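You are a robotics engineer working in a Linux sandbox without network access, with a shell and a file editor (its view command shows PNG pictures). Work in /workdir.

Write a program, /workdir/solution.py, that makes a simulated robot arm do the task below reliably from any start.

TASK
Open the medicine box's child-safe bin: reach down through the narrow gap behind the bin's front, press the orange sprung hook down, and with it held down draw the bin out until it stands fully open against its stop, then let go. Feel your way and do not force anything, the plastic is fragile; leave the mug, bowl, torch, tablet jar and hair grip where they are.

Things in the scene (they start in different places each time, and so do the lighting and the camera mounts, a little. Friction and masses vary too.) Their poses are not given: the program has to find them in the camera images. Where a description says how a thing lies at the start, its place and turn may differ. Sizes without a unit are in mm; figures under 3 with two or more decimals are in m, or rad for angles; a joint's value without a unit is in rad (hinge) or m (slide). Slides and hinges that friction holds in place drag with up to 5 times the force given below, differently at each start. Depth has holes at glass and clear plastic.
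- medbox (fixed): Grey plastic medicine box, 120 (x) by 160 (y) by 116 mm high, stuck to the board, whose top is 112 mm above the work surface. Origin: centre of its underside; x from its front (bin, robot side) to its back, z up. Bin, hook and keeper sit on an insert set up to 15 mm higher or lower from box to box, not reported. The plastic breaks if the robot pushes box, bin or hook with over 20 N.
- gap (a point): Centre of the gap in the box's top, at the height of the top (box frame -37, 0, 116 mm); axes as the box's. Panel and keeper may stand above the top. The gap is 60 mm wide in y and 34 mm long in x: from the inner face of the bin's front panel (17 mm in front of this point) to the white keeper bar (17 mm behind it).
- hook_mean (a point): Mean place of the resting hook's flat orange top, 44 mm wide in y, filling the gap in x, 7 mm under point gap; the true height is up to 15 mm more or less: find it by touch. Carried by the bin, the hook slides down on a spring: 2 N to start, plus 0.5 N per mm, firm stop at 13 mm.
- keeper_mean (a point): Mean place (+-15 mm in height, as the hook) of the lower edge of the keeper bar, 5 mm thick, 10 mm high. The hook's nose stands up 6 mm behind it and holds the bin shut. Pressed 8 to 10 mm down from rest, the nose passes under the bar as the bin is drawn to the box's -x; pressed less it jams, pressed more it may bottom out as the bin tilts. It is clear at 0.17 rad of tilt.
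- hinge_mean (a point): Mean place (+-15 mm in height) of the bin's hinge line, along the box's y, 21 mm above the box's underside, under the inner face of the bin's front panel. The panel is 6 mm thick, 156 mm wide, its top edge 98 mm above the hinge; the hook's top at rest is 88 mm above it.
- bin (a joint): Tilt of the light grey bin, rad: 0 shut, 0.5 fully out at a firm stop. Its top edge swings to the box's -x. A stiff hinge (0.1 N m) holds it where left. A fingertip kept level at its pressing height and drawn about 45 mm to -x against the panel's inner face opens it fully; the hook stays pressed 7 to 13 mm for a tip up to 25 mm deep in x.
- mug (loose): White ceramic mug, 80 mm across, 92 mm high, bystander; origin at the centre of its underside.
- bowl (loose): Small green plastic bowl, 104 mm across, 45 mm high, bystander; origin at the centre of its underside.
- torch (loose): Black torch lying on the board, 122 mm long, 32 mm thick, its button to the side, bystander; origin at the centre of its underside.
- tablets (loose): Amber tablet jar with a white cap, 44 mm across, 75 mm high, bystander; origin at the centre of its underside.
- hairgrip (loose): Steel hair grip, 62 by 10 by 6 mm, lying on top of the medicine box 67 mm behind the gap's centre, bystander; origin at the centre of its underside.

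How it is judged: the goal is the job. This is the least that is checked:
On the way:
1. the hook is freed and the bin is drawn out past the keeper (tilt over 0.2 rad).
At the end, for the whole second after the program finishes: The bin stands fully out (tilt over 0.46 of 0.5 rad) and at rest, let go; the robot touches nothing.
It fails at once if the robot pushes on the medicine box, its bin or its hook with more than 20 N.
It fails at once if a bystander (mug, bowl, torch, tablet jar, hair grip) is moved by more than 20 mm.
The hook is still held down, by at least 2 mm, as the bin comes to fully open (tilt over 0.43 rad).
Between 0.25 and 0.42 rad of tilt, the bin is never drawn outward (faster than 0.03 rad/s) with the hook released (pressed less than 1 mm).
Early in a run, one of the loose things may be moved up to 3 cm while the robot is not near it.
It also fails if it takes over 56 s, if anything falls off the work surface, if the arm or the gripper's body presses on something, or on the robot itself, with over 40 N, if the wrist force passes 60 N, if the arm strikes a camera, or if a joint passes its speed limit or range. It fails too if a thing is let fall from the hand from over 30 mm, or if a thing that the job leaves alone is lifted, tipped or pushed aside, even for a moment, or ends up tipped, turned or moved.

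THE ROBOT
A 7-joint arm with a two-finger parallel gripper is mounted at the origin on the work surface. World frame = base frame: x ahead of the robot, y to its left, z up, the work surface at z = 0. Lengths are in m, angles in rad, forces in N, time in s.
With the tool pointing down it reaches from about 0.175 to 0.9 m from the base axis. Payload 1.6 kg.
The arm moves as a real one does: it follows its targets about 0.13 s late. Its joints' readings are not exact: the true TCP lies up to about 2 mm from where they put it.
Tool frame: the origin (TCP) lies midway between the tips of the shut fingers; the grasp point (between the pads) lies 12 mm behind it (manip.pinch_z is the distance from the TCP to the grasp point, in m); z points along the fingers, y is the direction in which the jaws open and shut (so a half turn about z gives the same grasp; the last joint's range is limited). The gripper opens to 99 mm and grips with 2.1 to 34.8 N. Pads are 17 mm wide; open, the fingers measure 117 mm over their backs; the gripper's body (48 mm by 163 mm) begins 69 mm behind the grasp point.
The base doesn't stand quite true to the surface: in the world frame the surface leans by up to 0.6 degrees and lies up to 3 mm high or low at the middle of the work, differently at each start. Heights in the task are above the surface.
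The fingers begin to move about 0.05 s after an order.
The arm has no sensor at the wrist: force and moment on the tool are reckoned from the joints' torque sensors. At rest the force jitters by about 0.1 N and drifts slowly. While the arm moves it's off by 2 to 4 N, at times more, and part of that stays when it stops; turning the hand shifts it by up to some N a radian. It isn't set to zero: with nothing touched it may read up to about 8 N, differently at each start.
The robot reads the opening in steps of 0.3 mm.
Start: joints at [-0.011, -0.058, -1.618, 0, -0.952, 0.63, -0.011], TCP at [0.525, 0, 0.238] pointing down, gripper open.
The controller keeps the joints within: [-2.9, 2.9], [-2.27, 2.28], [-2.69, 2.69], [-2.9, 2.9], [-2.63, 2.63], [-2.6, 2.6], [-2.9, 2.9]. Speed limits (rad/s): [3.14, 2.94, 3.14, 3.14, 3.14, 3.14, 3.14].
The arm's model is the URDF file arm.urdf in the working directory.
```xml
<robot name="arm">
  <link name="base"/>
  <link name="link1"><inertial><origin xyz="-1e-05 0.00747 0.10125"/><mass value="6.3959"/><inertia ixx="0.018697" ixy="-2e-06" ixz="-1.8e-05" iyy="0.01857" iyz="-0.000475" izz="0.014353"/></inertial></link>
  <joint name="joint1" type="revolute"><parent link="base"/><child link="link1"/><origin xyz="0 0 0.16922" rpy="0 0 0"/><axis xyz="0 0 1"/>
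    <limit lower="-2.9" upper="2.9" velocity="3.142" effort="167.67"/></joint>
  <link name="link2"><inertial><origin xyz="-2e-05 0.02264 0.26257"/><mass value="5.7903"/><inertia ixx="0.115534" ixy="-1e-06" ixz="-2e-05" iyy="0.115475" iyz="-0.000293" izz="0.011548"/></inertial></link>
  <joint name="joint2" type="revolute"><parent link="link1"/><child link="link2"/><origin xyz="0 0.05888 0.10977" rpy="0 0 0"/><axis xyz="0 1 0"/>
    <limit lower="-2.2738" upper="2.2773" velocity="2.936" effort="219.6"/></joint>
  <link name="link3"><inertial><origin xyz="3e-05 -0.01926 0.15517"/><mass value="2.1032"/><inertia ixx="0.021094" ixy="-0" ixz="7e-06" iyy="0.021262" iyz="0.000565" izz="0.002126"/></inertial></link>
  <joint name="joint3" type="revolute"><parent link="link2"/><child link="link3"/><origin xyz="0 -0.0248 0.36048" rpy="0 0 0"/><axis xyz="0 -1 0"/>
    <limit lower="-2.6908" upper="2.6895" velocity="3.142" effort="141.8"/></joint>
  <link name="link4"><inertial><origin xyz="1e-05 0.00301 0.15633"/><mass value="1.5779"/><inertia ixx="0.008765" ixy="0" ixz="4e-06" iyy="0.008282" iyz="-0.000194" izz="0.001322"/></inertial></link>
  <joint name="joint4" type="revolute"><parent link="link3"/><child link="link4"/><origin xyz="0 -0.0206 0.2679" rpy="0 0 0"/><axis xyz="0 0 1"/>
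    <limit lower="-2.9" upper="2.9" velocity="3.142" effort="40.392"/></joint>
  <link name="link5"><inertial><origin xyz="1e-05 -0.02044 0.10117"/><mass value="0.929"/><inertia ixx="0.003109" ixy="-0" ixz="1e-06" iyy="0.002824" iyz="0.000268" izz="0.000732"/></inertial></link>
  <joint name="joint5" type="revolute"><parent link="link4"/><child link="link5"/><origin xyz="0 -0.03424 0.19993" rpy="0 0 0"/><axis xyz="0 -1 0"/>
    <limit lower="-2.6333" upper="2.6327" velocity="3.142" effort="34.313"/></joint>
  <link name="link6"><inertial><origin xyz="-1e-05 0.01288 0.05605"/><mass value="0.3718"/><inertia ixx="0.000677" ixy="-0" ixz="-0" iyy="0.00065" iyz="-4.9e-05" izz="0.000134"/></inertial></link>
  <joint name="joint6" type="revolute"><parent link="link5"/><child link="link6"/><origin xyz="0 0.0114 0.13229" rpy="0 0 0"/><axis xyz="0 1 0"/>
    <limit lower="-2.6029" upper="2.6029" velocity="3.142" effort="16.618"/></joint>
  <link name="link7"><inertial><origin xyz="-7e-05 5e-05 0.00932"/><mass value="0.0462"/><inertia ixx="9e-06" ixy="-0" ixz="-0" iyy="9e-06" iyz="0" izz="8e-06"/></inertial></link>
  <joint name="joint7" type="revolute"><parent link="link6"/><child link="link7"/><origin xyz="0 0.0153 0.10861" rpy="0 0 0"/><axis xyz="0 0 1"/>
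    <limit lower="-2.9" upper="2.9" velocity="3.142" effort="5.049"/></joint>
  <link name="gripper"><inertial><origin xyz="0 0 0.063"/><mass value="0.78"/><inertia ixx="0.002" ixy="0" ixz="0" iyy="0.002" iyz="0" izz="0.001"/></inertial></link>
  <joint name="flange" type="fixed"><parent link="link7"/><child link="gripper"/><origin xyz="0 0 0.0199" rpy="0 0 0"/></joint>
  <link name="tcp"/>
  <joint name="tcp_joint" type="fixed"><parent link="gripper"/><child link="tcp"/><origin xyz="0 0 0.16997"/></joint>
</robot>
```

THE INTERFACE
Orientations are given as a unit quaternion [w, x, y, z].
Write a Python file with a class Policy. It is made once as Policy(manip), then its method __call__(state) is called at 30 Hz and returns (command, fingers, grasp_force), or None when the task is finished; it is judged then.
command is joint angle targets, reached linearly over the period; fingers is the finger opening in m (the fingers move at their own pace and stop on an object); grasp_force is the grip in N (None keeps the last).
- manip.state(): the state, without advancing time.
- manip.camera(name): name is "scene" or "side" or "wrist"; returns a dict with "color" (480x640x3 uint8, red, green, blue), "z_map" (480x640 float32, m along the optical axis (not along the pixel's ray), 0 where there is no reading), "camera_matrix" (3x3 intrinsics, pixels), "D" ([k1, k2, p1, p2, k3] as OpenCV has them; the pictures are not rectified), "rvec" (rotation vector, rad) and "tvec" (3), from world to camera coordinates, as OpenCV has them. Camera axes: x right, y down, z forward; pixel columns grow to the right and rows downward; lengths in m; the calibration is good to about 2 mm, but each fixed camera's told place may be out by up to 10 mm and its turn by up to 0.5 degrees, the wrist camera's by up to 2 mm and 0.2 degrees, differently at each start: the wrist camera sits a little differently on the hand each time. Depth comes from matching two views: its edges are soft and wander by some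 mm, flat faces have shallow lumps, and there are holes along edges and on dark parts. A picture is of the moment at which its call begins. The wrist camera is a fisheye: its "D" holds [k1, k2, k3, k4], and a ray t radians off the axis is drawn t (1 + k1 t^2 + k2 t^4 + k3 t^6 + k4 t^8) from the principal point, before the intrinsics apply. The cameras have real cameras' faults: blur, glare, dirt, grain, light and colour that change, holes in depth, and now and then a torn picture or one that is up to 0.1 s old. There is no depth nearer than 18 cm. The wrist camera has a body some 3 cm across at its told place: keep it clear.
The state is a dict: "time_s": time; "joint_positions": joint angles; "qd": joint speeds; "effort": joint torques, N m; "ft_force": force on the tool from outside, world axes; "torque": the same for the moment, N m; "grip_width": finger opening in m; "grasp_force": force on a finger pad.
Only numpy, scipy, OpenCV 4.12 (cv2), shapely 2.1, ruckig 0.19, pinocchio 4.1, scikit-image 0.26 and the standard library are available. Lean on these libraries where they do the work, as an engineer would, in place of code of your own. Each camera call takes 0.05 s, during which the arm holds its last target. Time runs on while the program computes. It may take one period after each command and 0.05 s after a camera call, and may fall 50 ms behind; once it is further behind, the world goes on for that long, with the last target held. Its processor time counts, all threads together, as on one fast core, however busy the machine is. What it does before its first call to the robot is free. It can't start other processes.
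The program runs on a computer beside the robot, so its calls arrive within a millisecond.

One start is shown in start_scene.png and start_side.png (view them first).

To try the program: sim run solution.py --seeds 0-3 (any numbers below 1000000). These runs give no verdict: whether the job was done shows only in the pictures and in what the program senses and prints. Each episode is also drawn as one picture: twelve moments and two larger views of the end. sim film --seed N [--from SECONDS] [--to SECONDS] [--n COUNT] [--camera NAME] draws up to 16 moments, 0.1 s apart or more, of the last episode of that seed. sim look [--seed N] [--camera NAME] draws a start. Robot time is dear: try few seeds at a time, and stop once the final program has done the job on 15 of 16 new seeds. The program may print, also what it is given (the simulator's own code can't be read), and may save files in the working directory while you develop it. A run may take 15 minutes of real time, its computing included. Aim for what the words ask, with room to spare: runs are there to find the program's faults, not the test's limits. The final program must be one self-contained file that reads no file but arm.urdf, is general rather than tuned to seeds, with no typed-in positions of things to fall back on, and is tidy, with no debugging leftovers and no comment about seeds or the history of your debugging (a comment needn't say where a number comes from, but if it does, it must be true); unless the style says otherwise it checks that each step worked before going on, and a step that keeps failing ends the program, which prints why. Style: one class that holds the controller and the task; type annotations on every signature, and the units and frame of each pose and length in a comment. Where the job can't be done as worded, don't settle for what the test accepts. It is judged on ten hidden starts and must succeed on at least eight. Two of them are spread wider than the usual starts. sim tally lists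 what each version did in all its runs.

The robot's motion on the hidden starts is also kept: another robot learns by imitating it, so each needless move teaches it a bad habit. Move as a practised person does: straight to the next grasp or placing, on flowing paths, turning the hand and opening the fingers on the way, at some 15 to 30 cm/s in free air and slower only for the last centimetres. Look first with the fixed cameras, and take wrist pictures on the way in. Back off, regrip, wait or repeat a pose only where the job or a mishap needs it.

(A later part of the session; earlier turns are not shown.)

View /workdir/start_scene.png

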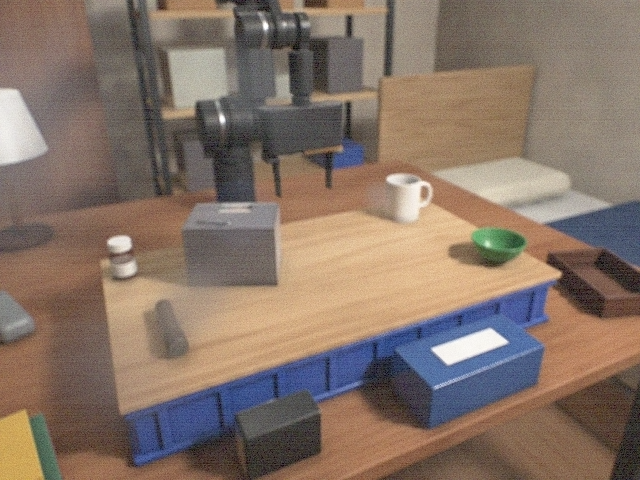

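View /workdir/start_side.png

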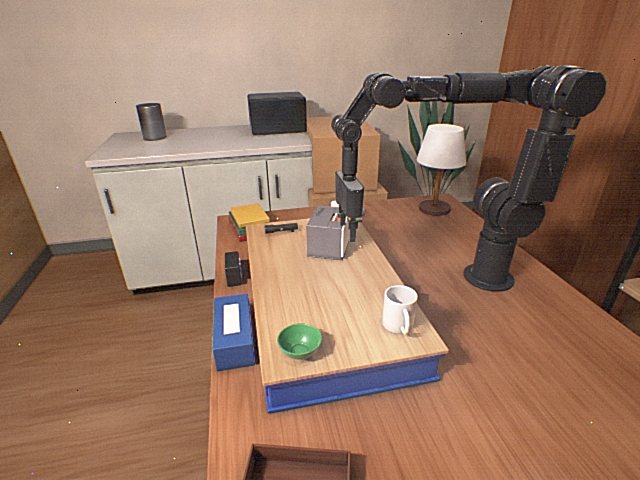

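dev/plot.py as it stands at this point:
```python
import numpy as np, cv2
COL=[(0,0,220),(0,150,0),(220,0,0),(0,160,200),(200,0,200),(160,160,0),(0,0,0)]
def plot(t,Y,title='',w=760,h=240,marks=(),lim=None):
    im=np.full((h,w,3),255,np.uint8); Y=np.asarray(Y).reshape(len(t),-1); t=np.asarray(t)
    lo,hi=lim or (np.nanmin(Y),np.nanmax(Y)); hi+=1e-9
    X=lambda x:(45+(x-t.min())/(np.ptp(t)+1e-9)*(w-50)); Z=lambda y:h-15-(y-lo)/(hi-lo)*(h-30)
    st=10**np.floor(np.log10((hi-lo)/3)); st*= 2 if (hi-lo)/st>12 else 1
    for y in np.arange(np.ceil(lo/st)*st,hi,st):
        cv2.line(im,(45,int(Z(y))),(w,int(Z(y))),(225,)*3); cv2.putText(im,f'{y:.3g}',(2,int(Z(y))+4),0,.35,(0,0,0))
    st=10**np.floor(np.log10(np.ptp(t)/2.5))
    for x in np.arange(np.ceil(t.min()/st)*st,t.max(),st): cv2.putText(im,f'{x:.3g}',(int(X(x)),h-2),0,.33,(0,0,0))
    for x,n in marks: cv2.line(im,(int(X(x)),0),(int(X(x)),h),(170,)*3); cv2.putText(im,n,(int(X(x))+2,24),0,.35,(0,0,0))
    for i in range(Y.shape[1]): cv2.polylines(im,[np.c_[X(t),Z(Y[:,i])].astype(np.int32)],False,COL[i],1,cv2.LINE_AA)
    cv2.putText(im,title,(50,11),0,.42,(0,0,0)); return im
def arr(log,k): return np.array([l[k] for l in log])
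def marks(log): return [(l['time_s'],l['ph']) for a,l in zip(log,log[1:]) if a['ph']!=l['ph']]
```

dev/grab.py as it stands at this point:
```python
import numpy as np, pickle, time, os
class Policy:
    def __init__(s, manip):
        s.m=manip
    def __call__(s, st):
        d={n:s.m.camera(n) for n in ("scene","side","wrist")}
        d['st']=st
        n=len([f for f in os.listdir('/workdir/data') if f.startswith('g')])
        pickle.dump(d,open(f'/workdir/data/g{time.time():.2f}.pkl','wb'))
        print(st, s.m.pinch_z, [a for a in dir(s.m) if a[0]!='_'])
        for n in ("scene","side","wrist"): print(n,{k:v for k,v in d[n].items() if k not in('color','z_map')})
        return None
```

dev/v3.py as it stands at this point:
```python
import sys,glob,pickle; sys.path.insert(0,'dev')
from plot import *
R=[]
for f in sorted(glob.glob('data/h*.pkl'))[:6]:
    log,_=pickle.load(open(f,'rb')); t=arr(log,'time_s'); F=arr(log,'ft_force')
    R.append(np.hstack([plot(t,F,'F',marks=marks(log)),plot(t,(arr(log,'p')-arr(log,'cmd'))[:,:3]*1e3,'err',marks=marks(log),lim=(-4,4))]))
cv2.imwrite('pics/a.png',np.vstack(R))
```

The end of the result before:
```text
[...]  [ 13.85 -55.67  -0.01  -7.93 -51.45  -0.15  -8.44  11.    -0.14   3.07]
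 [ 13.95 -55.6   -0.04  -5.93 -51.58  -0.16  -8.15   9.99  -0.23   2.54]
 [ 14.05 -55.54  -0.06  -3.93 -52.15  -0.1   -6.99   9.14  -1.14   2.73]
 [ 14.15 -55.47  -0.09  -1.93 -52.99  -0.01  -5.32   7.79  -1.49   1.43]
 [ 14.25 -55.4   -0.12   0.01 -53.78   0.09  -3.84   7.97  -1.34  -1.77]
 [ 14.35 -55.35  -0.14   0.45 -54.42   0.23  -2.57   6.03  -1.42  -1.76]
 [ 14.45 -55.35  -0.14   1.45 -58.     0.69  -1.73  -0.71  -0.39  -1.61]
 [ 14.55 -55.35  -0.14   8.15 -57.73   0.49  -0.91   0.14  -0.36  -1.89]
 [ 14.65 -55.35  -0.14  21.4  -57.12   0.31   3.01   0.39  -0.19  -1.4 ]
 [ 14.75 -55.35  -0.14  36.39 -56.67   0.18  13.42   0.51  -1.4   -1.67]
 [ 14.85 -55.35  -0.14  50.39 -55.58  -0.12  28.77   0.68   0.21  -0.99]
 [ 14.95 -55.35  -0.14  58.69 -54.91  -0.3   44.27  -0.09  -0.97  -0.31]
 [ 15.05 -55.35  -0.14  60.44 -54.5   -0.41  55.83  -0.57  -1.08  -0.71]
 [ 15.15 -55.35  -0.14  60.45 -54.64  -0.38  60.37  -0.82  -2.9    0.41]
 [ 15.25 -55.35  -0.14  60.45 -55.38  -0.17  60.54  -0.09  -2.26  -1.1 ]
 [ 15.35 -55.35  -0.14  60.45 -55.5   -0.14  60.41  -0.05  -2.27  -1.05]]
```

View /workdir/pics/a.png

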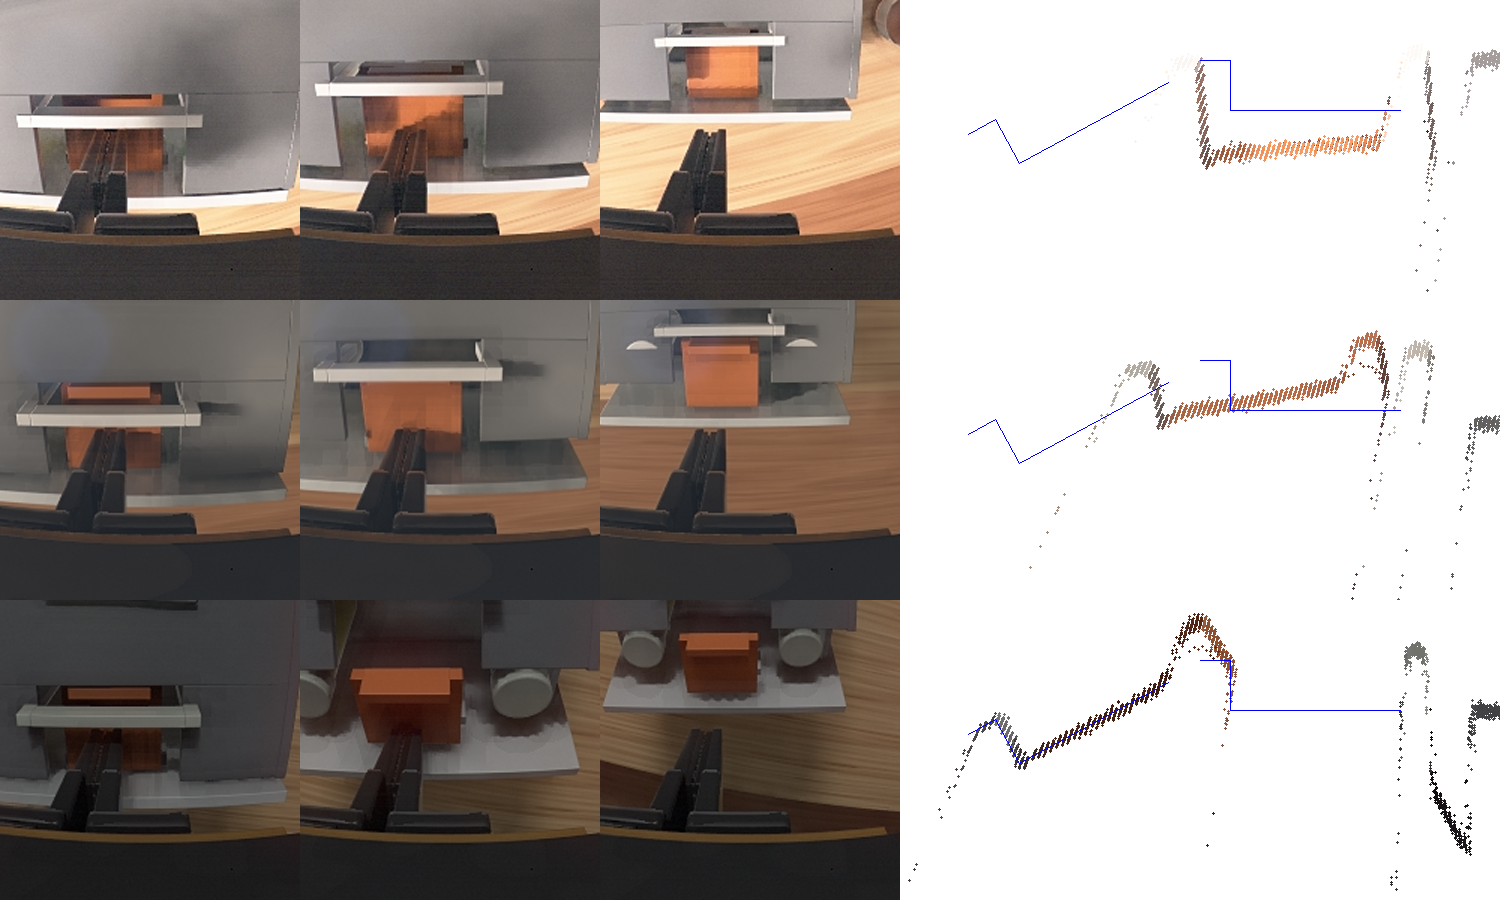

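```bash
cd /workdir; cat > solution.py <<'E'
"""Open the medicine box's child-safe bin with the tips of the shut fingers.

The fixed cameras find the box, the wrist camera refines its place, touch finds
the hook's height and the bin's stop, and a last wrist picture checks the tilt.

Units are m, rad, N and s. Two frames are used:
  world: the robot's base frame.
  bin:   axes as the medicine box's (x from front to back, z up); x = y = 0 at the
         middle of the shut panel's inner face, over the hinge; z is world height.
A pose is [x, y, z, yaw] of the TCP with the fingers pointing down; at yaw 0 the
jaws open along y and the wrist camera is on the +x side.
"""

from collections import deque
from collections.abc import Iterator
from typing import Any

import cv2
import numpy as np
import pinocchio as pin
from ruckig import InputParameter, OutputParameter, Result, Ruckig, Synchronization
from scipy.optimize import least_squares

# Robot
PERIOD = 1 / 30  # s
LAG = 4  # periods; the TCP trails its command by between LAG and LAG + 1
TIP_HALF = 0.0085  # m, half the fingertip's depth along bin x
GRIP_FORCE = 10.0  # N

# Box (m, rad)
BOARD_Z = 0.112  # board's top above the work surface
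BOX_HEIGHT = 0.116
BOX_HALF = np.array([0.060, 0.080])  # half size of the box's top along bin x, y
BOX_CENTRE_X = 0.054  # bin x of the box's centre
GAP_CENTRE_X = 0.017  # bin x of the gap's centre
HOOK_BELOW_TOP = 0.007  # mean depth of the resting hook under the box's top
INSERT_RANGE = 0.015  # the hook is up to this much higher or lower
HOOK_RADIUS = 0.088  # resting hook's top above the hinge
FULL_TILT = 0.5
OPEN_TILT = 0.47  # least measured tilt that counts as standing at the stop

# Motion (m, m/s)
CLEAR_Z = 0.255  # world height above the highest panel and keeper
VIEW_Z = 0.300  # world height of the TCP at which the wrist camera has depth on the box
PANEL_GAP = 0.0045  # room between fingertip and panel on the way down
FEEL_MARGIN = 0.008  # feeling starts this far above the hook as seen
PASS_DEPTH = 0.010  # hook pressed this far while its nose passes the keeper
HOLD_DEPTH = 0.0085  # and this far afterwards, so that it does not bottom out
FREE_SPEED = 0.25
FEEL_SPEED = 0.014
DRAW_SPEED = 0.030

# Force limits (N), well under the 20 N that break the plastic
PRESS_LIMIT = 11.0
PULL_LIMIT = 12.5

TRIES = 3


class Policy:
    """Controller and task. The task is a generator that yields once per period."""

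    def __init__(self, manip: Any) -> None:
        self.manip = manip
        self.model = pin.buildModelFromUrdf("arm.urdf")
        self.data = self.model.createData()
        self.tcp_id = self.model.getFrameId("tcp")
        self.planner = Ruckig(4, PERIOD)
        self.plan = InputParameter(4)  # planned pose, bin frame
        self.plan.per_dof_synchronization = [
            Synchronization.Phase, Synchronization.Phase, Synchronization.No, Synchronization.Phase]
        self.planned = OutputParameter(4)
        self.arrived = True
        self.recent: deque[np.ndarray] = deque(maxlen=LAG + 1)  # last planned poses, bin frame
        self.holding = False  # whether the tip's measured height is servoed to the plan
        self.trim = 0.0  # m, added to the planned height by that servo
        self.state: dict[str, Any] = {}
        self.joints = np.zeros(7)  # rad, last joint command
        self.fingers = 0.0  # m, commanded opening
        self.origin = np.zeros(4)  # bin frame as [x, y, 0, yaw] in the world (m, rad)
        self.hook_z = 0.0  # m, world height of the resting hook's top
        self.hook_margin = 0.0  # m, how far the hook may be from hook_z; 0 once touched
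        self.free_force = np.zeros(3)  # N, world axes, the reading with nothing touched
        self.script = self.task()

    def __call__(self, state: dict[str, Any]) -> tuple[np.ndarray, float, float] | None:
        self.state = state
        try:
            next(self.script)
        except StopIteration:
            return None
        except RuntimeError as fault:
            print(f"Giving up: {fault}.")
            return None
        self.advance()
        return self.joints, self.fingers, GRIP_FORCE

    # ---------------------------------------------------------------- task

    def task(self) -> Iterator[None]:
        """Find the box and open its bin; a go that fails is taken up where the bin stands."""
        self.joints = np.array(self.state["joint_positions"])
        self.fingers = self.state["grip_width"]
        self.set_frame(self.find_box())
        yield from self.approach()
        tilt = 0.0
        for _ in range(TRIES):
            if self.hook_margin or not self.hook_z:
                yield from self.line_up()
            try:
                yield from self.press(tilt)
                yield from self.draw()
            except RuntimeError as fault:
                print(f"Letting go: {fault}.")
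            yield from self.let_go()
            tilt = yield from self.measure_tilt()
            if tilt > OPEN_TILT:
                print(f"The bin stands open, tilt {tilt:.3f} rad.")
                return
        raise RuntimeError(f"the bin stands at only {tilt:.2f} rad after {TRIES} goes")

    def approach(self) -> Iterator[None]:
        """Rise clear of the box and swing over its gap, shutting the fingers on the way."""
        x, y, _, yaw = self.plan.current_position
        self.aim([x, y, VIEW_Z, yaw], FREE_SPEED, FREE_SPEED)
        while self.plan.current_position[2] < CLEAR_Z:
            yield
        self.fingers = 0.0
        yield from self.move([self.entry_x(0.0), 0.0, VIEW_Z, 0.0], FREE_SPEED, FREE_SPEED)

    def line_up(self) -> Iterator[None]:
        """Refine the bin frame and the hook's height until two wrist pictures agree."""
        above = np.array([self.entry_x(0.0), 0.0, VIEW_Z, 0.0])  # bin frame
        last = None
        for _ in range(10):
            sight = self.see_hook()
            if sight is not None:
                origin, self.hook_z, self.hook_margin = sight
                self.set_frame(origin)
                place = np.array([*origin[:2], self.hook_z])  # world
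                if np.linalg.norm((self.plan.current_position - above)[:2]) > 0.025:
                    yield from self.move(above, FREE_SPEED, FREE_SPEED)
                elif last is not None and np.linalg.norm(place - last) < 0.0015:
                    return
                last = place
            yield
        raise RuntimeError("the wrist camera gives no steady view of the box and its hook")

    def press(self, tilt: float) -> Iterator[None]:
        """Reach down just behind the panel, which leans by `tilt` rad, and press the hook."""
        for _ in range(30):
            if self.state["grip_width"] < 0.005:
                break
            yield
        else:
            raise RuntimeError("the fingers do not shut")
        x = self.entry_x(tilt)
        start_z = self.hook_z + max(self.hook_margin, FEEL_MARGIN)
        yield from self.move([x, 0.0, start_z, 0.0], FREE_SPEED, FREE_SPEED, FEEL_SPEED)
        self.free_force = np.array(self.state["ft_force"])
        if self.hook_margin:
            yield from self.feel_hook(x)
        self.holding = True
        self.aim([x, 0.0, self.hook_z - PASS_DEPTH, 0.0], FEEL_SPEED, FEEL_SPEED)
        for _ in range(90):
            if self.force()[2] > PRESS_LIMIT:
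                break
            if self.pose()[2] < self.hook_z - PASS_DEPTH + 0.001:
                return
            yield
        raise RuntimeError("the hook does not go down")

    def feel_hook(self, x: float) -> Iterator[None]:
        """Sink steadily at bin x `x` (m) until a few mm into the hook, and set hook_z.

        The force reading wanders by as much as the spring's preload, but the preload
        checks the tip sharply: the touch is where the tip fell behind its plan fastest.
        The force only has to confirm that a spring has been pressed since.
        """
        floor = self.hook_z - self.hook_margin - 0.004
        self.aim([x, 0.0, floor, 0.0], FEEL_SPEED, FEEL_SPEED)
        heights, lags, forces = [], [], []  # m, m, N (world axes)
        while not self.arrived:
            heights.append(self.pose()[2])
            lags.append(self.lag()[2])
            forces.append(self.state["ft_force"])
            if self.force()[2] > PRESS_LIMIT - 2.0:
                raise RuntimeError("the fingertip met something hard")
            if len(lags) > 8:
                checks = np.subtract(lags[3:], lags[:-3])
                touch = int(np.argmax(checks))
                before = np.mean(forces[max(touch - 3, 0):touch + 1], axis=0)
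                if (checks[touch] > 0.00015 and heights[touch] - heights[-1] > 0.004
                        and forces[-1][2] - before[2] > 2.0):
                    self.hook_z, self.hook_margin = heights[touch], 0.0
                    self.free_force = before
                    return
            yield
        raise RuntimeError("the fingertip felt no hook")

    def draw(self) -> Iterator[None]:
        """Draw the bin out with the hook held down, until the stop holds the tip back."""
        against_stop = self.entry_x(FULL_TILT) - PANEL_GAP  # bin x of the TCP, as all below
        near_stop = against_stop + 0.011
        nose_clear = self.entry_x(0.2) - PANEL_GAP
        deeper = 0.0  # m
        lags: deque[float] = deque(maxlen=6)
        while True:
            x = self.pose()[0]
            depth = PASS_DEPTH + deeper if x > nose_clear else HOLD_DEPTH
            speed = DRAW_SPEED if x > near_stop else FEEL_SPEED
            self.aim([against_stop - 0.016, 0.0, self.hook_z - depth, 0.0], speed, FEEL_SPEED / 2)
            yield
            lags.append(self.lag()[0])
            strained = np.linalg.norm(self.force()[:2]) > PULL_LIMIT
            if x < near_stop and (strained or lags[-1] - min(lags) > 0.0015):
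                return
            if self.arrived:
                raise RuntimeError("no stop was felt")
            if strained:
                if deeper > 0.0015 or x < nose_clear:
                    raise RuntimeError("the bin is stuck")
                print("The nose catches on the keeper; easing off and pressing deeper.")
                deeper += 0.001
                yield from self.move([x + 0.001, 0.0, self.hook_z - PASS_DEPTH - deeper, 0.0],
                                     DRAW_SPEED, FEEL_SPEED)

    def let_go(self) -> Iterator[None]:
        """Let the hook up, following the leaning panel so as not to drag the bin back, and lift away."""
        x, y, z, yaw = self.pose()
        lean = max((TIP_HALF - x) / (HOOK_RADIUS - HOLD_DEPTH), 0.0) if self.holding else 0.0
        self.holding = False
        self.aim([x - 0.006 * lean, y, VIEW_Z, yaw], DRAW_SPEED, DRAW_SPEED)
        while self.plan.current_position[2] < z + 0.007:
            yield
        yield from self.move([x - 0.006 * lean, y, VIEW_Z, yaw], DRAW_SPEED, FREE_SPEED)

    @staticmethod
    def entry_x(tilt: float) -> float:
        """Bin x (m) of a pressing TCP that is PANEL_GAP behind a panel leaning by `tilt` rad."""
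        return TIP_HALF + PANEL_GAP - (HOOK_RADIUS - HOLD_DEPTH) * np.tan(tilt)

    # -------------------------------------------------------------- vision

    def find_box(self) -> np.ndarray:
        """The bin frame as [x, y, 0, yaw] in the world (m, rad), from a fixed camera."""
        for name in ("scene", "side") * TRIES:
            found = self.fit_top(self.cloud(self.manip.camera(name), False), 0.008)
            if found is not None:
                return found[0]
        raise RuntimeError("the fixed cameras do not show the medicine box")

    def see_hook(self) -> tuple[np.ndarray, float, float] | None:
        """From a wrist picture: the bin frame in the world, the hook's world height and its margin (m)."""
        picture = self.manip.camera("wrist")
        points = self.cloud(picture, True)
        found = self.fit_top(points, 0.003)
        if found is None:
            return None
        origin, top_z = found
        hook_z, margin = top_z - HOOK_BELOW_TOP, INSERT_RANGE + FEEL_MARGIN
        x, y, z = self.into(origin, points).T
        on_hook = (abs(x - GAP_CENTRE_X) < 0.010) & (abs(y) < 0.016) & (abs(z - hook_z) < margin)
        if on_hook.sum() > 25:
            hook_z, margin = float(np.median(z[on_hook])), FEEL_MARGIN
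        hook = self.redness(picture, origin, GAP_CENTRE_X, hook_z)
        top = self.redness(picture, origin, BOX_CENTRE_X + 0.010, top_z)
        return (origin, hook_z, margin) if hook > top + 0.04 else None

    def measure_tilt(self) -> Iterator[None]:
        """Return the bin's tilt (rad): the angle about the hinge of the panel's inner face."""
        tilts = []
        for _ in range(6):
            yield
            x, y, z = self.into(self.origin, self.cloud(self.manip.camera("wrist"), True)).T
            z = z - (self.hook_z - HOOK_RADIUS)
            on_face = (abs(np.hypot(x, z) - HOOK_RADIUS - 0.004) < 0.003) & (abs(y) < 0.07)
            on_face &= (x < 0.004) & (z > 0.06)
            if on_face.sum() > 25:
                tilts.append(float(np.median(np.arctan2(-x[on_face], z[on_face]))))
                if tilts[-1] > OPEN_TILT or len(tilts) == 3:
                    return float(np.clip(tilts[-1], 0.0, None))
        raise RuntimeError("the wrist camera does not show the bin's panel")

    @staticmethod
    def cloud(picture: dict[str, np.ndarray], fisheye: bool) -> np.ndarray:
        """World points (N x 3, m) of every second pixel that has depth."""
        depth = picture["z_map"][::2, ::2]
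        rows, columns = np.nonzero(depth > 0)
        if not rows.size:
            return np.empty((0, 3))
        pixels = 2.0 * np.column_stack([columns, rows]).reshape(-1, 1, 2)
        undistort = cv2.fisheye.undistortPoints if fisheye else cv2.undistortPoints
        rays = undistort(pixels, picture["camera_matrix"], picture["D"]).reshape(-1, 2)
        points = np.column_stack([rays, np.ones(len(rays))]) * depth[rows, columns, None]
        return (points - picture["tvec"]) @ cv2.Rodrigues(picture["rvec"])[0]

    def fit_top(self, points: np.ndarray, noise: float) -> tuple[np.ndarray, float] | None:
        """Find the box's top in world points whose error is up to `noise` m.

        Returns the bin frame as [x, y, 0, yaw] in the world and the top's world height (m, rad).
        """
        corner, cell, cells = np.array([0.2, -0.48]), 0.004, (200, 240)  # world grid over the arm's reach
        index = np.floor((points[:, :2] - corner) / cell).astype(int)
        inside = ((index >= 0) & (index < cells)).all(axis=1)
        board = points[inside & (abs(points[:, 2] - BOARD_Z) < 0.03), 2]
        if board.size < 200:
            return None
        high = inside & (abs(points[:, 2] - np.median(board) - BOX_HEIGHT) < 0.014)
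        points, index = points[high], tuple(index[high].T)
        grid = np.zeros(cells, np.uint8)
        grid[index] = 1
        for operation in (cv2.MORPH_CLOSE, cv2.MORPH_OPEN):
            grid = cv2.morphologyEx(grid, operation, np.ones((5, 5), np.uint8))
        count, labels, stats, _ = cv2.connectedComponentsWithStats(grid)
        if count < 2:
            return None
        shares = stats[1:, cv2.CC_STAT_AREA] * cell ** 2 / (4 * BOX_HALF.prod())
        best = int(np.argmin(abs(shares - 1)))
        if not 0.45 < shares[best] < 1.5:
            return None
        points = points[labels[index] == best + 1]
        top_z = float(np.median(points[:, 2]))
        centre, (length, width), angle = cv2.minAreaRect(points[:, :2].astype(np.float32))
        yaw = np.radians(angle + (90 if length > width else 0))
        yaw = (yaw + np.pi / 2) % np.pi - np.pi / 2  # the front is on the robot's side
        box = self.fit_edges(points[abs(points[:, 2] - top_z) < noise], np.array([*centre, 0.0, yaw]), noise)
        if box is None:
            return None
        return np.append(self.out_of(box, np.array([-BOX_CENTRE_X, 0.0, 0.0])), box[3]), top_z

    def fit_edges(self, points: np.ndarray, box: np.ndarray, noise: float) -> np.ndarray | None:
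        """Refine `box`, the top's [x, y, 0, yaw] in the world (m, rad), on its back and side edges.

        The front edge is left out: the panel there stands at an unknown height.
        """
        local = self.into(box, points)
        edges = []  # axis, sign and the outermost world point of each 8 mm strip
        for axis, sign in ((0, 1), (1, 1), (1, -1)):
            along = local[:, 1 - axis]
            strips = np.where(abs(along) < BOX_HALF[1 - axis] - 0.012, np.floor(along / 0.008), np.nan)
            outermost = [np.argmax(np.where(strips == strip, sign * local[:, axis], -np.inf))
                         for strip in np.unique(strips[~np.isnan(strips)])]
            if len(outermost) < 5:
                return None
            edges.append((axis, sign, points[outermost]))

        def misses(guess: np.ndarray) -> np.ndarray:
            frame = np.insert(guess, 2, 0.0)
            return np.concatenate([sign * self.into(frame, edge)[:, axis] - BOX_HALF[axis]
                                   for axis, sign, edge in edges])

        fit = least_squares(misses, box[[0, 1, 3]], loss="soft_l1", f_scale=noise / 3, x_scale=[1, 1, 10])
        return np.insert(fit.x, 2, 0.0) if np.median(abs(fit.fun)) < 0.7 * noise else None

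    def redness(self, picture: dict[str, np.ndarray], origin: np.ndarray, x: float, z: float) -> float:
        """Red less blue, as a share of brightness, of a small level patch at (x, 0, z) m in frame `origin`."""
        patch = np.array([[x + dx, y, z] for dx in (-0.005, 0.0, 0.005) for y in np.linspace(-0.015, 0.015, 7)])
        pixels = cv2.fisheye.projectPoints(self.out_of(origin, patch)[None], picture["rvec"], picture["tvec"],
                                           picture["camera_matrix"], picture["D"])[0][0]
        columns, rows = np.clip(np.rint(pixels), 0, [639, 479]).astype(int).T
        colours = picture["color"][rows, columns].astype(float)
        return float(np.median((colours[:, 0] - colours[:, 2]) / (colours.sum(axis=1) + 1)))

    # -------------------------------------------------------------- frames

    @staticmethod
    def into(frame: np.ndarray, points: np.ndarray) -> np.ndarray:
        """World points (m) in `frame`, given as [x, y, z, yaw] in the world."""
        return (points - frame[:3]) @ pin.rpy.rpyToMatrix(0.0, 0.0, frame[3])

    @staticmethod
    def out_of(frame: np.ndarray, points: np.ndarray) -> np.ndarray:
        """Points (m) of `frame`, given as [x, y, z, yaw] in the world, in the world."""
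        return points @ pin.rpy.rpyToMatrix(0.0, 0.0, frame[3]).T + frame[:3]

    def set_frame(self, origin: np.ndarray) -> None:
        """Adopt `origin` ([x, y, 0, yaw] in the world) as the bin frame; the plan must be at rest."""
        self.origin = origin
        here = self.pose(self.joints)
        self.plan.current_position = here
        self.recent.extend([here] * (LAG + 1))
        self.aim(here, FREE_SPEED, FREE_SPEED)

    # ---------------------------------------------------------- controller

    def pose(self, joints: np.ndarray | None = None) -> np.ndarray:
        """The TCP's pose (m, rad, bin frame) at `joints`, by default the measured ones."""
        pin.framesForwardKinematics(self.model, self.data,
                                    self.state["joint_positions"] if joints is None else joints)
        tcp = self.data.oMf[self.tcp_id]
        yaw = np.arctan2(-tcp.rotation[1, 0], -tcp.rotation[0, 0])
        return np.append(self.into(self.origin, tcp.translation), yaw - self.origin[3])

    def lag(self) -> np.ndarray:
        """How far (m, rad, bin frame) the TCP is from where it would be in free air."""
        return self.pose() - (self.recent[0] + self.recent[1]) / 2

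    def force(self) -> np.ndarray:
        """Contact force on the tool (N, world axes)."""
        return self.state["ft_force"] - self.free_force

    def aim(self, pose: np.ndarray | list[float], across: float, vertical: float, sinking: float = 0.0) -> None:
        """Head for `pose` (bin frame) at up to `across` and `vertical` m/s, arriving with `sinking` m/s."""
        self.plan.target_position = list(pose)
        self.plan.target_velocity = [0.0, 0.0, -sinking, 0.0]
        self.plan.max_velocity = [across, across, vertical, 1.5]
        self.plan.max_acceleration = [0.9, 0.9, 0.7, 4.0]
        self.plan.max_jerk = [6.0, 6.0, 3.0 if sinking else 6.0, 30.0]
        self.arrived = False

    def move(self, pose: np.ndarray | list[float], across: float, vertical: float,
             sinking: float = 0.0) -> Iterator[None]:
        """As `aim`, lasting until the plan gets there."""
        self.aim(pose, across, vertical, sinking)
        while not self.arrived:
            yield

    def advance(self) -> None:
        """Step the plan by one period and turn it into the joint command."""
        if not self.holding:
            self.trim *= 0.85
        elif self.force()[2] > PRESS_LIMIT:
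            self.trim += 0.0001
        else:
            # The arm is springy: pressing and pulling both lift the tip by a millimetre or two.
            self.trim -= 0.2 * self.lag()[2]
        self.trim = float(np.clip(self.trim, -0.004, 0.002))
        self.arrived = self.planner.update(self.plan, self.planned) == Result.Finished
        self.planned.pass_to_input(self.plan)
        pose = np.array(self.plan.current_position)
        self.recent.append(pose)
        self.joints = self.solve_joints(pose + [0.0, 0.0, self.trim, 0.0])

    def solve_joints(self, pose: np.ndarray) -> np.ndarray:
        """Joint angles (rad) nearest the last command that put the TCP at `pose` (bin frame)."""
        position = self.out_of(self.origin, pose[:3])
        rotation = pin.rpy.rpyToMatrix(0.0, np.pi, self.origin[3] + pose[3])
        joints = self.joints
        for _ in range(4):
            jacobian = pin.computeFrameJacobian(self.model, self.data, joints, self.tcp_id,
                                                pin.LOCAL_WORLD_ALIGNED)
            tcp = pin.updateFramePlacement(self.model, self.data, self.tcp_id)
            error = np.append(position - tcp.translation, pin.log3(rotation @ tcp.rotation.T))
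            joints = joints + jacobian.T @ np.linalg.solve(jacobian @ jacobian.T + 1e-5 * np.eye(6), error)
            joints = np.clip(joints, self.model.lowerPositionLimit + 0.05, self.model.upperPositionLimit - 0.05)
        if np.linalg.norm(error[:3]) > 0.002:
            raise RuntimeError("the box is out of reach")
        return joints
E
python3 - <<'E'
import re
s=open('solution.py').read()
s=s.replace("""            next(self.script)
        except Stop""","""            next(self.script)
            self.advance()
        except Stop""").replace("""            return None
        self.advance()
""","""            return None
""")
open('solution.py','w').write(s)
E
cat > dev/off.py <<'E'
import sys,glob,pickle,time; sys.path.insert(0,'.')
from solution import *
np.set_printoptions(suppress=True,precision=4,linewidth=200)
class M:
    def camera(s,n): return s.c
m=M(); p=Policy(m)
for f in sorted(glob.glob('data/h*.pkl')):
    log,pics=pickle.load(open(f,'rb')); m.c=pics[2]; t=time.process_time(); r=p.see_hook(); print(r,time.process_time()-t)
    for c in pics[:2]:
        t=time.process_time(); o=p.fit_top(p.cloud(c,False),.008); print('   ',None if o is None else o[0]-r[0],time.process_time()-t)
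E
OMP_NUM_THREADS=1 OPENBLAS_NUM_THREADS=1 python3 dev/off.py
```

```text
(array([ 0.4282, -0.0448,  0.    , -0.0222]), 0.22746663530377215, 0.008) 0.014546170999999997
    [ 0.0001 -0.0014  0.      0.0157] 0.016033642000000015
    None 0.011386411999999957
(array([ 0.5613, -0.0098,  0.    ,  0.221 ]), 0.22706233509532026, 0.008) 0.011269738999999945
    [ 0.0076 -0.0138  0.      0.0164] 0.014804030999999995
    [-0.0026 -0.0018  0.     -0.0258] 0.014024640000000033
(array([0.5466, 0.0099, 0.    , 0.1461]), 0.22112630063434138, 0.008) 0.009574857000000048
    [-0.001  -0.0027  0.      0.019 ] 0.013179922000000066
    [-0.0022  0.0118  0.      0.0082] 0.012490808999999992
(array([ 0.5397, -0.1177,  0.    , -0.2623]), 0.21917852609757496, 0.008) 0.009869337000000034
    [ 0.0014 -0.0032  0.     -0.0128] 0.014458921000000013
    None 0.015272730999999928
(array([ 0.6325, -0.0411,  0.    , -0.3106]), 0.22829469829697419, 0.008) 0.01064585699999998
    [ 0.0039 -0.0079  0.      0.0224] 0.01377007099999994
    [-0.007   0.007   0.      0.0129] 0.014010870000000009
(array([ 0.6248,  0.1127,  0.    , -0.0309]), 0.22047388230528836, 0.008) 0.011099468000000057
    [-0.0005 -0.0089  0.      0.0233] 0.015104043000000011
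    [-0.003  -0.006   0.      0.0138] 0.014972580999999985
(array([ 0.5169, -0.0601,  0.    ,  0.1981]), 0.22547202085853627, 0.008) 0.009464267000000026
    [ 0.004  -0.0065  0.      0.0163] 0.013177982999999949
    [-0.0057  0.0141  0.     -0.0558] 0.01313348000000003
(array([ 0.5738,  0.0541,  0.    , -0.654 ]), 0.2229269305203142, 0.008) 0.010859386999999998
    [-0.0033  0.0025  0.      0.003 ] 0.01495539400000001
    None 0.015816121000000072
```

```bash
cd /workdir; cat > dev/tail.py <<'E'

import pickle,time
Base=Policy
class Policy(Base):
    def __init__(s,m):
        super().__init__(m); s.log=[]; s.seen=[]
    def see_hook(s):
        r=super().see_hook(); s.seen.append((s.state['time_s'],r)); return r
    def __call__(s,st):
        r=super().__call__(st)
        g=s.script; n='end'
        while g is not None and g.gi_frame is not None:
            if g.__name__!='move': n=g.__name__
            g=g.gi_yieldfrom
        s.log.append(dict(st,ph=n,p=s.pose(),cmd=np.array(s.plan.current_position),lag=s.lag(),trim=s.trim,hz=s.hook_z,F0=s.free_force,origin=s.origin,qc=s.joints))
        if r is None:
            ok=[x for x in s.seen if x[1]]
            d=[l for l in s.log if l['ph']=='draw']
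            if d: print('looks',len(s.seen),'origin',s.origin.round(3),'touch-seen mm %.2f'%(1e3*(s.hook_z-ok[-1][1][1])),'stop x mm %.1f'%(1e3*d[-1]['p'][0]))
            pickle.dump((s.log,s.seen),open(f'data/r{time.time():.2f}.pkl','wb'))
        return r
E
cat > dev/v7.py <<'E'
import sys,glob,pickle; sys.path.insert(0,'dev')
from plot import *
R=[]
fs=sorted(glob.glob('data/r*.pkl'))[-int(sys.argv[1]):]
for f in fs:
    log,seen=pickle.load(open(f,'rb')); a=log[-1]['origin'][3]; hz=log[-1]['hz']
    Rm=np.array([[np.cos(a),-np.sin(a),0],[np.sin(a),np.cos(a),0],[0,0,1]])
    t=arr(log,'time_s'); F=(arr(log,'ft_force')-log[-1]['F0'])@Rm; p=(arr(log,'p')[:,:3]-[0,0,hz])*1e3; lag=arr(log,'lag')[:,:3]*1e3
    ph=arr(log,'ph'); d=(p[:,2]<12)&np.isin(ph,['press','feel_hook']); x=np.isin(ph,['draw'])
    R.append(np.hstack([plot(t,F,'F %s'%log[-1]['origin'].round(3),marks=marks(log),w=640,h=200),plot(-p[d,2],np.c_[F[d,2],lag[d,2]*10,p[d,0]-13],'Fz, lag*10, x vs depth',w=450,h=200),plot(-p[x,0],np.c_[F[x],-p[x,2],lag[x,0]],'F, depth, lag vs -x',w=550,h=200)]))
for i in range(0,len(R),6): cv2.imwrite('pics/%s.png'%'abcd'[i//6],np.vstack(R[i:i+6]))
E
cat solution.py dev/tail.py > dev/logged.py; sim run dev/logged.py --seeds 0-3; python3 dev/v7.py 4
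```

View /workdir/pics/a.png

```text
seed 0: ran (20.3 s)
  peaks (forces smoothed over 0.04 s; joint_speed as a share of its limit): {'wrist_N': 36.96, 'joint_speed': 0.17}
  printed:
    The nose catches on the keeper; easing off and pressing deeper.
    The nose catches on the keeper; easing off and pressing deeper.
    Letting go: the bin is stuck.
    The nose catches on the keeper; easing off and pressing deeper.
    The nose catches on the keeper; easing off and pressing deeper.
    Letting go: the bin is stuck.
    The nose catches on the keeper; easing off and pressing deeper.
    The nose catches on the keeper; easing off and pressing deeper.
    Letting go: the bin is stuck.
    Giving up: the bin stands at only 0.02 rad after 3 goes.
    looks 2 origin [ 0.54  -0.118  0.    -0.26 ] touch-seen mm 9.23 stop x mm 9.0
seed 1: stopped at 1.07 s: the program stopped with an error, or used up its computing time (1.07 s)
  peaks (forces smoothed over 0.04 s; joint_speed as a share of its limit): {'wrist_N': 0.89, 'joint_speed': 0.23}
  printed:
    Traceback (most recent call last):
      File "/workdir/dev/logged.py", line 459, in __call__
        r=super().__call__(st)
      File "/workdir/dev/logged.py", line 90, in __call__
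        self.advance()
        ~~~~~~~~~~~~^^
      File "/workdir/dev/logged.py", line 429, in advance
        self.arrived = self.planner.update(self.plan, self.planned) == Result.Finished
                       ~~~~~~~~~~~~~~~~~~~^^^^^^^^^^^^^^^^^^^^^^^^^
    ruckig.RuckigError: 
    [ruckig] error in step 2 in dof: 3 for t sync: 0.000000 input: 
    inp.current_position = [0.0177836451415269, -0.01496717707009276, 0.3000000000000002, 0.02124272251104523]
    inp.current_velocity = [-2.183783551441037e-18, 0, -3.469446951953614e-17, 3.33066907387547e-16]
    inp.current_acceleration = [-1.110223024625157e-16, 0, 0, 0]
    inp.target_position = [0.0177836451415269, -0.01496717707009276, 0.3000000000000002, 0.02124272251104523]
    inp.target_velocity = [0, 0, -0, 0]
    inp.target_acceleration = [0, 0, 0, 0]
    inp.max_velocity = [0.25, 0.25, 0.25, 1.5]
    inp.max_acceleration = [0.9, 0.9, 0.7, 4]
    inp.max_jerk = [6, 6, 6, 30]
    inp.max_position = [inf, inf, inf, inf]
    inp.min_position = [-inf, -inf, -inf, -inf]
seed 2: ran (19.87 s)
  peaks (forces smoothed over 0.04 s; joint_speed as a share of its limit): {'wrist_N': 33.0, 'joint_speed': 0.18}
  printed:
    The nose catches on the keeper; easing off and pressing deeper.
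    The nose catches on the keeper; easing off and pressing deeper.
    Letting go: the bin is stuck.
    The nose catches on the keeper; easing off and pressing deeper.
    The nose catches on the keeper; easing off and pressing deeper.
    Letting go: the bin is stuck.
    The nose catches on the keeper; easing off and pressing deeper.
    The nose catches on the keeper; easing off and pressing deeper.
    Letting go: the bin is stuck.
    Giving up: the bin stands at only 0.03 rad after 3 goes.
    looks 2 origin [ 0.428 -0.045  0.    -0.021] touch-seen mm 8.73 stop x mm 9.2
seed 3: ran (20.03 s)
  peaks (forces smoothed over 0.04 s; joint_speed as a share of its limit): {'wrist_N': 34.79, 'joint_speed': 0.17}
  printed:
    The nose catches on the keeper; easing off and pressing deeper.
    The nose catches on the keeper; easing off and pressing deeper.
    Letting go: the bin is stuck.
    The nose catches on the keeper; easing off and pressing deeper.
    The nose catches on the keeper; easing off and pressing deeper.
    Letting go: the bin is stuck.
    The nose catches on the keeper; easing off and pressing deeper.
    The nose catches on the keeper; easing off and pressing deeper.
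    Letting go: the bin is stuck.
    Giving up: the bin stands at only 0.03 rad after 3 goes.
    looks 2 origin [0.547 0.01  0.    0.152] touch-seen mm 9.08 stop x mm 7.4
seed 0 drawn, picture: /workdir/pics/film_23_0.png
seed 1 drawn, picture: /workdir/pics/film_23_1.png
seed 2 drawn, picture: /workdir/pics/film_23_2.png
seed 3 drawn, picture: /workdir/pics/film_23_3.png
4 run
```

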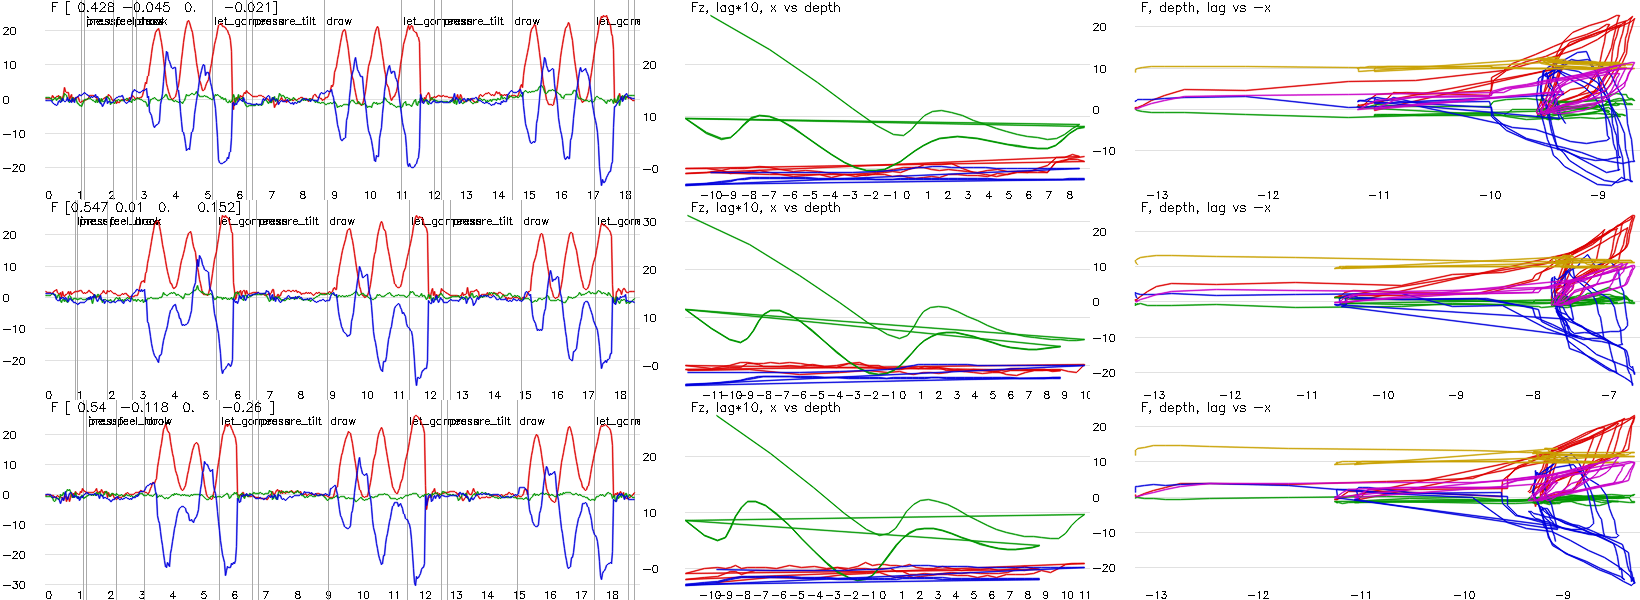

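```bash
cd /workdir; cat > dev/v8.py <<'E'
import sys,glob,pickle; sys.path.insert(0,'dev')
from plot import *
np.set_printoptions(suppress=True,precision=2,linewidth=200)
f=sorted(glob.glob('data/r*.pkl'))[-1]
log,seen=pickle.load(open(f,'rb')); hz=seen[-1][1][1]
t=arr(log,'time_s'); z=(arr(log,'p')[:,2]-hz)*1e3; c=(arr(log,'cmd')[:,2]-hz)*1e3
k=(t>1)&(t<4.2)
print(np.c_[t,c,z,np.r_[0,np.diff(c)],np.r_[0,np.diff(z)],arr(log,'lag')[:,:3]*1e3,arr(log,'trim')*1e3,arr(log,'ft_force')][k])
for f in sorted(glob.glob('data/p*.pkl')):
    log,pics=pickle.load(open(f,'rb')); g,a,hz=pics[0]['hz']; log=[l for l in log if l['ph']=='d']
    z=(arr(log,'p')[:,2]-hz)*1e3;k=abs(z[1:]+.3)<2
    print(np.c_[z[1:],np.diff(z),arr(log,'ft_force')[1:,2]][k].T)
E
python3 dev/v8.py
```

```bash
cd /workdir; cat > dev/id.py <<'E'
import sys,glob,pickle; sys.path.insert(0,'dev')
from plot import *
import pinocchio as pin
np.set_printoptions(suppress=True,precision=3,linewidth=200)
m=pin.buildModelFromUrdf('arm.urdf'); d=m.createData(); fid=m.getFrameId('tcp')
X=[[] for _ in range(7)];Y=[[] for _ in range(7)]
for f in sorted(glob.glob('data/r*.pkl')):
    log,_=pickle.load(open(f,'rb')); q=arr(log,'joint_positions'); qc=arr(log,'qc'); t=arr(log,'time_s'); qd=arr(log,'qd')
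    tau=arr(log,'effort')-np.array([pin.computeGeneralizedGravity(m,d,x).copy() for x in q])
    for k in range(10,len(t)):
        if t[k]-t[k-9]>9/30+.005: continue
        for j in range(7):
            X[j].append(np.r_[qc[k-8:k,j][::-1]-q[k,j],qd[k,j],1]); Y[j].append(tau[k,j])
for j in range(7):
    A=np.array(X[j]);y=np.array(Y[j]); w=np.linalg.lstsq(A,y,rcond=None)[0]; print(j,w.round(0),'K',w[:8].sum().round(1),'res',np.std(y-A@w).round(2),np.std(y).round(2))
E
python3 dev/id.py
```

```text
[[  1.02  80.78  81.68 ...   1.99   1.    -2.37]
 [  1.05  80.78  81.42 ...   2.13   0.96  -2.98]
 [  1.08  80.78  81.16 ...   1.5    0.23  -2.53]
 ...
 [  4.12  -1.77  -2.4  ...  13.63  -1.88 -15.43]
 [  4.15  -1.77  -2.11 ...  11.63  -0.75 -13.12]
 [  4.18  -1.77  -1.87 ...   9.78  -0.33 -11.73]]
[[ 1.51  1.24  0.97  0.71  0.44  0.17 -0.1  -0.36 -0.6  -0.77 -0.91 -1.07 -1.29 -1.54 -1.81 -2.1 ]
 [-0.27 -0.27 -0.27 -0.27 -0.27 -0.27 -0.27 -0.26 -0.24 -0.17 -0.14 -0.17 -0.21 -0.25 -0.27 -0.29]
 [-2.68 -2.64 -2.7  -2.94 -2.27 -2.14 -2.27 -2.14 -0.84 -0.76 -0.31 -0.13  0.01  0.05 -0.19 -0.12]]
[[ 1.51  1.24  1.06  0.91  0.73  0.51  0.26 -0.01 -0.3  -0.59 -0.88 -1.17 -1.45 -1.72 -2.   -2.27]
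 [-0.27 -0.26 -0.18 -0.16 -0.18 -0.22 -0.25 -0.27 -0.29 -0.29 -0.29 -0.28 -0.28 -0.28 -0.27 -0.27]
 [ 0.2   1.4   2.17  2.4   2.33  2.38  2.07  2.16  2.2   2.22  2.77  2.91  3.07  3.02  3.09  3.5 ]]
[[ 1.5   1.24  0.97  0.71  0.44  0.17 -0.09 -0.31 -0.47 -0.61 -0.79 -1.01 -1.26 -1.54 -1.84 -2.13]
 [-0.27 -0.27 -0.27 -0.27 -0.27 -0.27 -0.27 -0.21 -0.16 -0.14 -0.17 -0.22 -0.25 -0.28 -0.29 -0.3 ]
 [-1.3  -1.21 -1.   -0.42 -0.33 -0.52 -0.59  1.4   1.57  1.74  1.8   2.36  2.73  3.02  3.14  3.21]]
```

```text
0 [ 1124. -1459.  3583. -2574.  3286. -5284.  4960. -1774.  -141.     0.] K 1862.4 res 1.31 2.03
1 [  130.  1740.   470. -1161.  3172. -4376.  3846. -1028.  -125.    -2.] K 2794.2 res 2.45 5.39
2 [ 365. -157. 1270. -305. -404. 1000. -984.  522.  -63.   -1.] K 1308.6 res 1.48 3.64
3 [38. 38. 38. 38. 38. 38. 38. 38. 18. -0.] K 301.3 res 0.55 0.58
4 [ 413. -822. 1131. -584.  427. -226.  212.  -29.  -11.   -0.] K 521.6 res 0.54 2.79
5 [ 141. -242.  467. -236.  308. -240.  234.  -38.   -6.    0.] K 393.9 res 0.33 2.44
6 [  -1.    3.  109.  -72.   90.   73. -104.   86.    2.    0.] K 186.3 res 0.07 0.08
```

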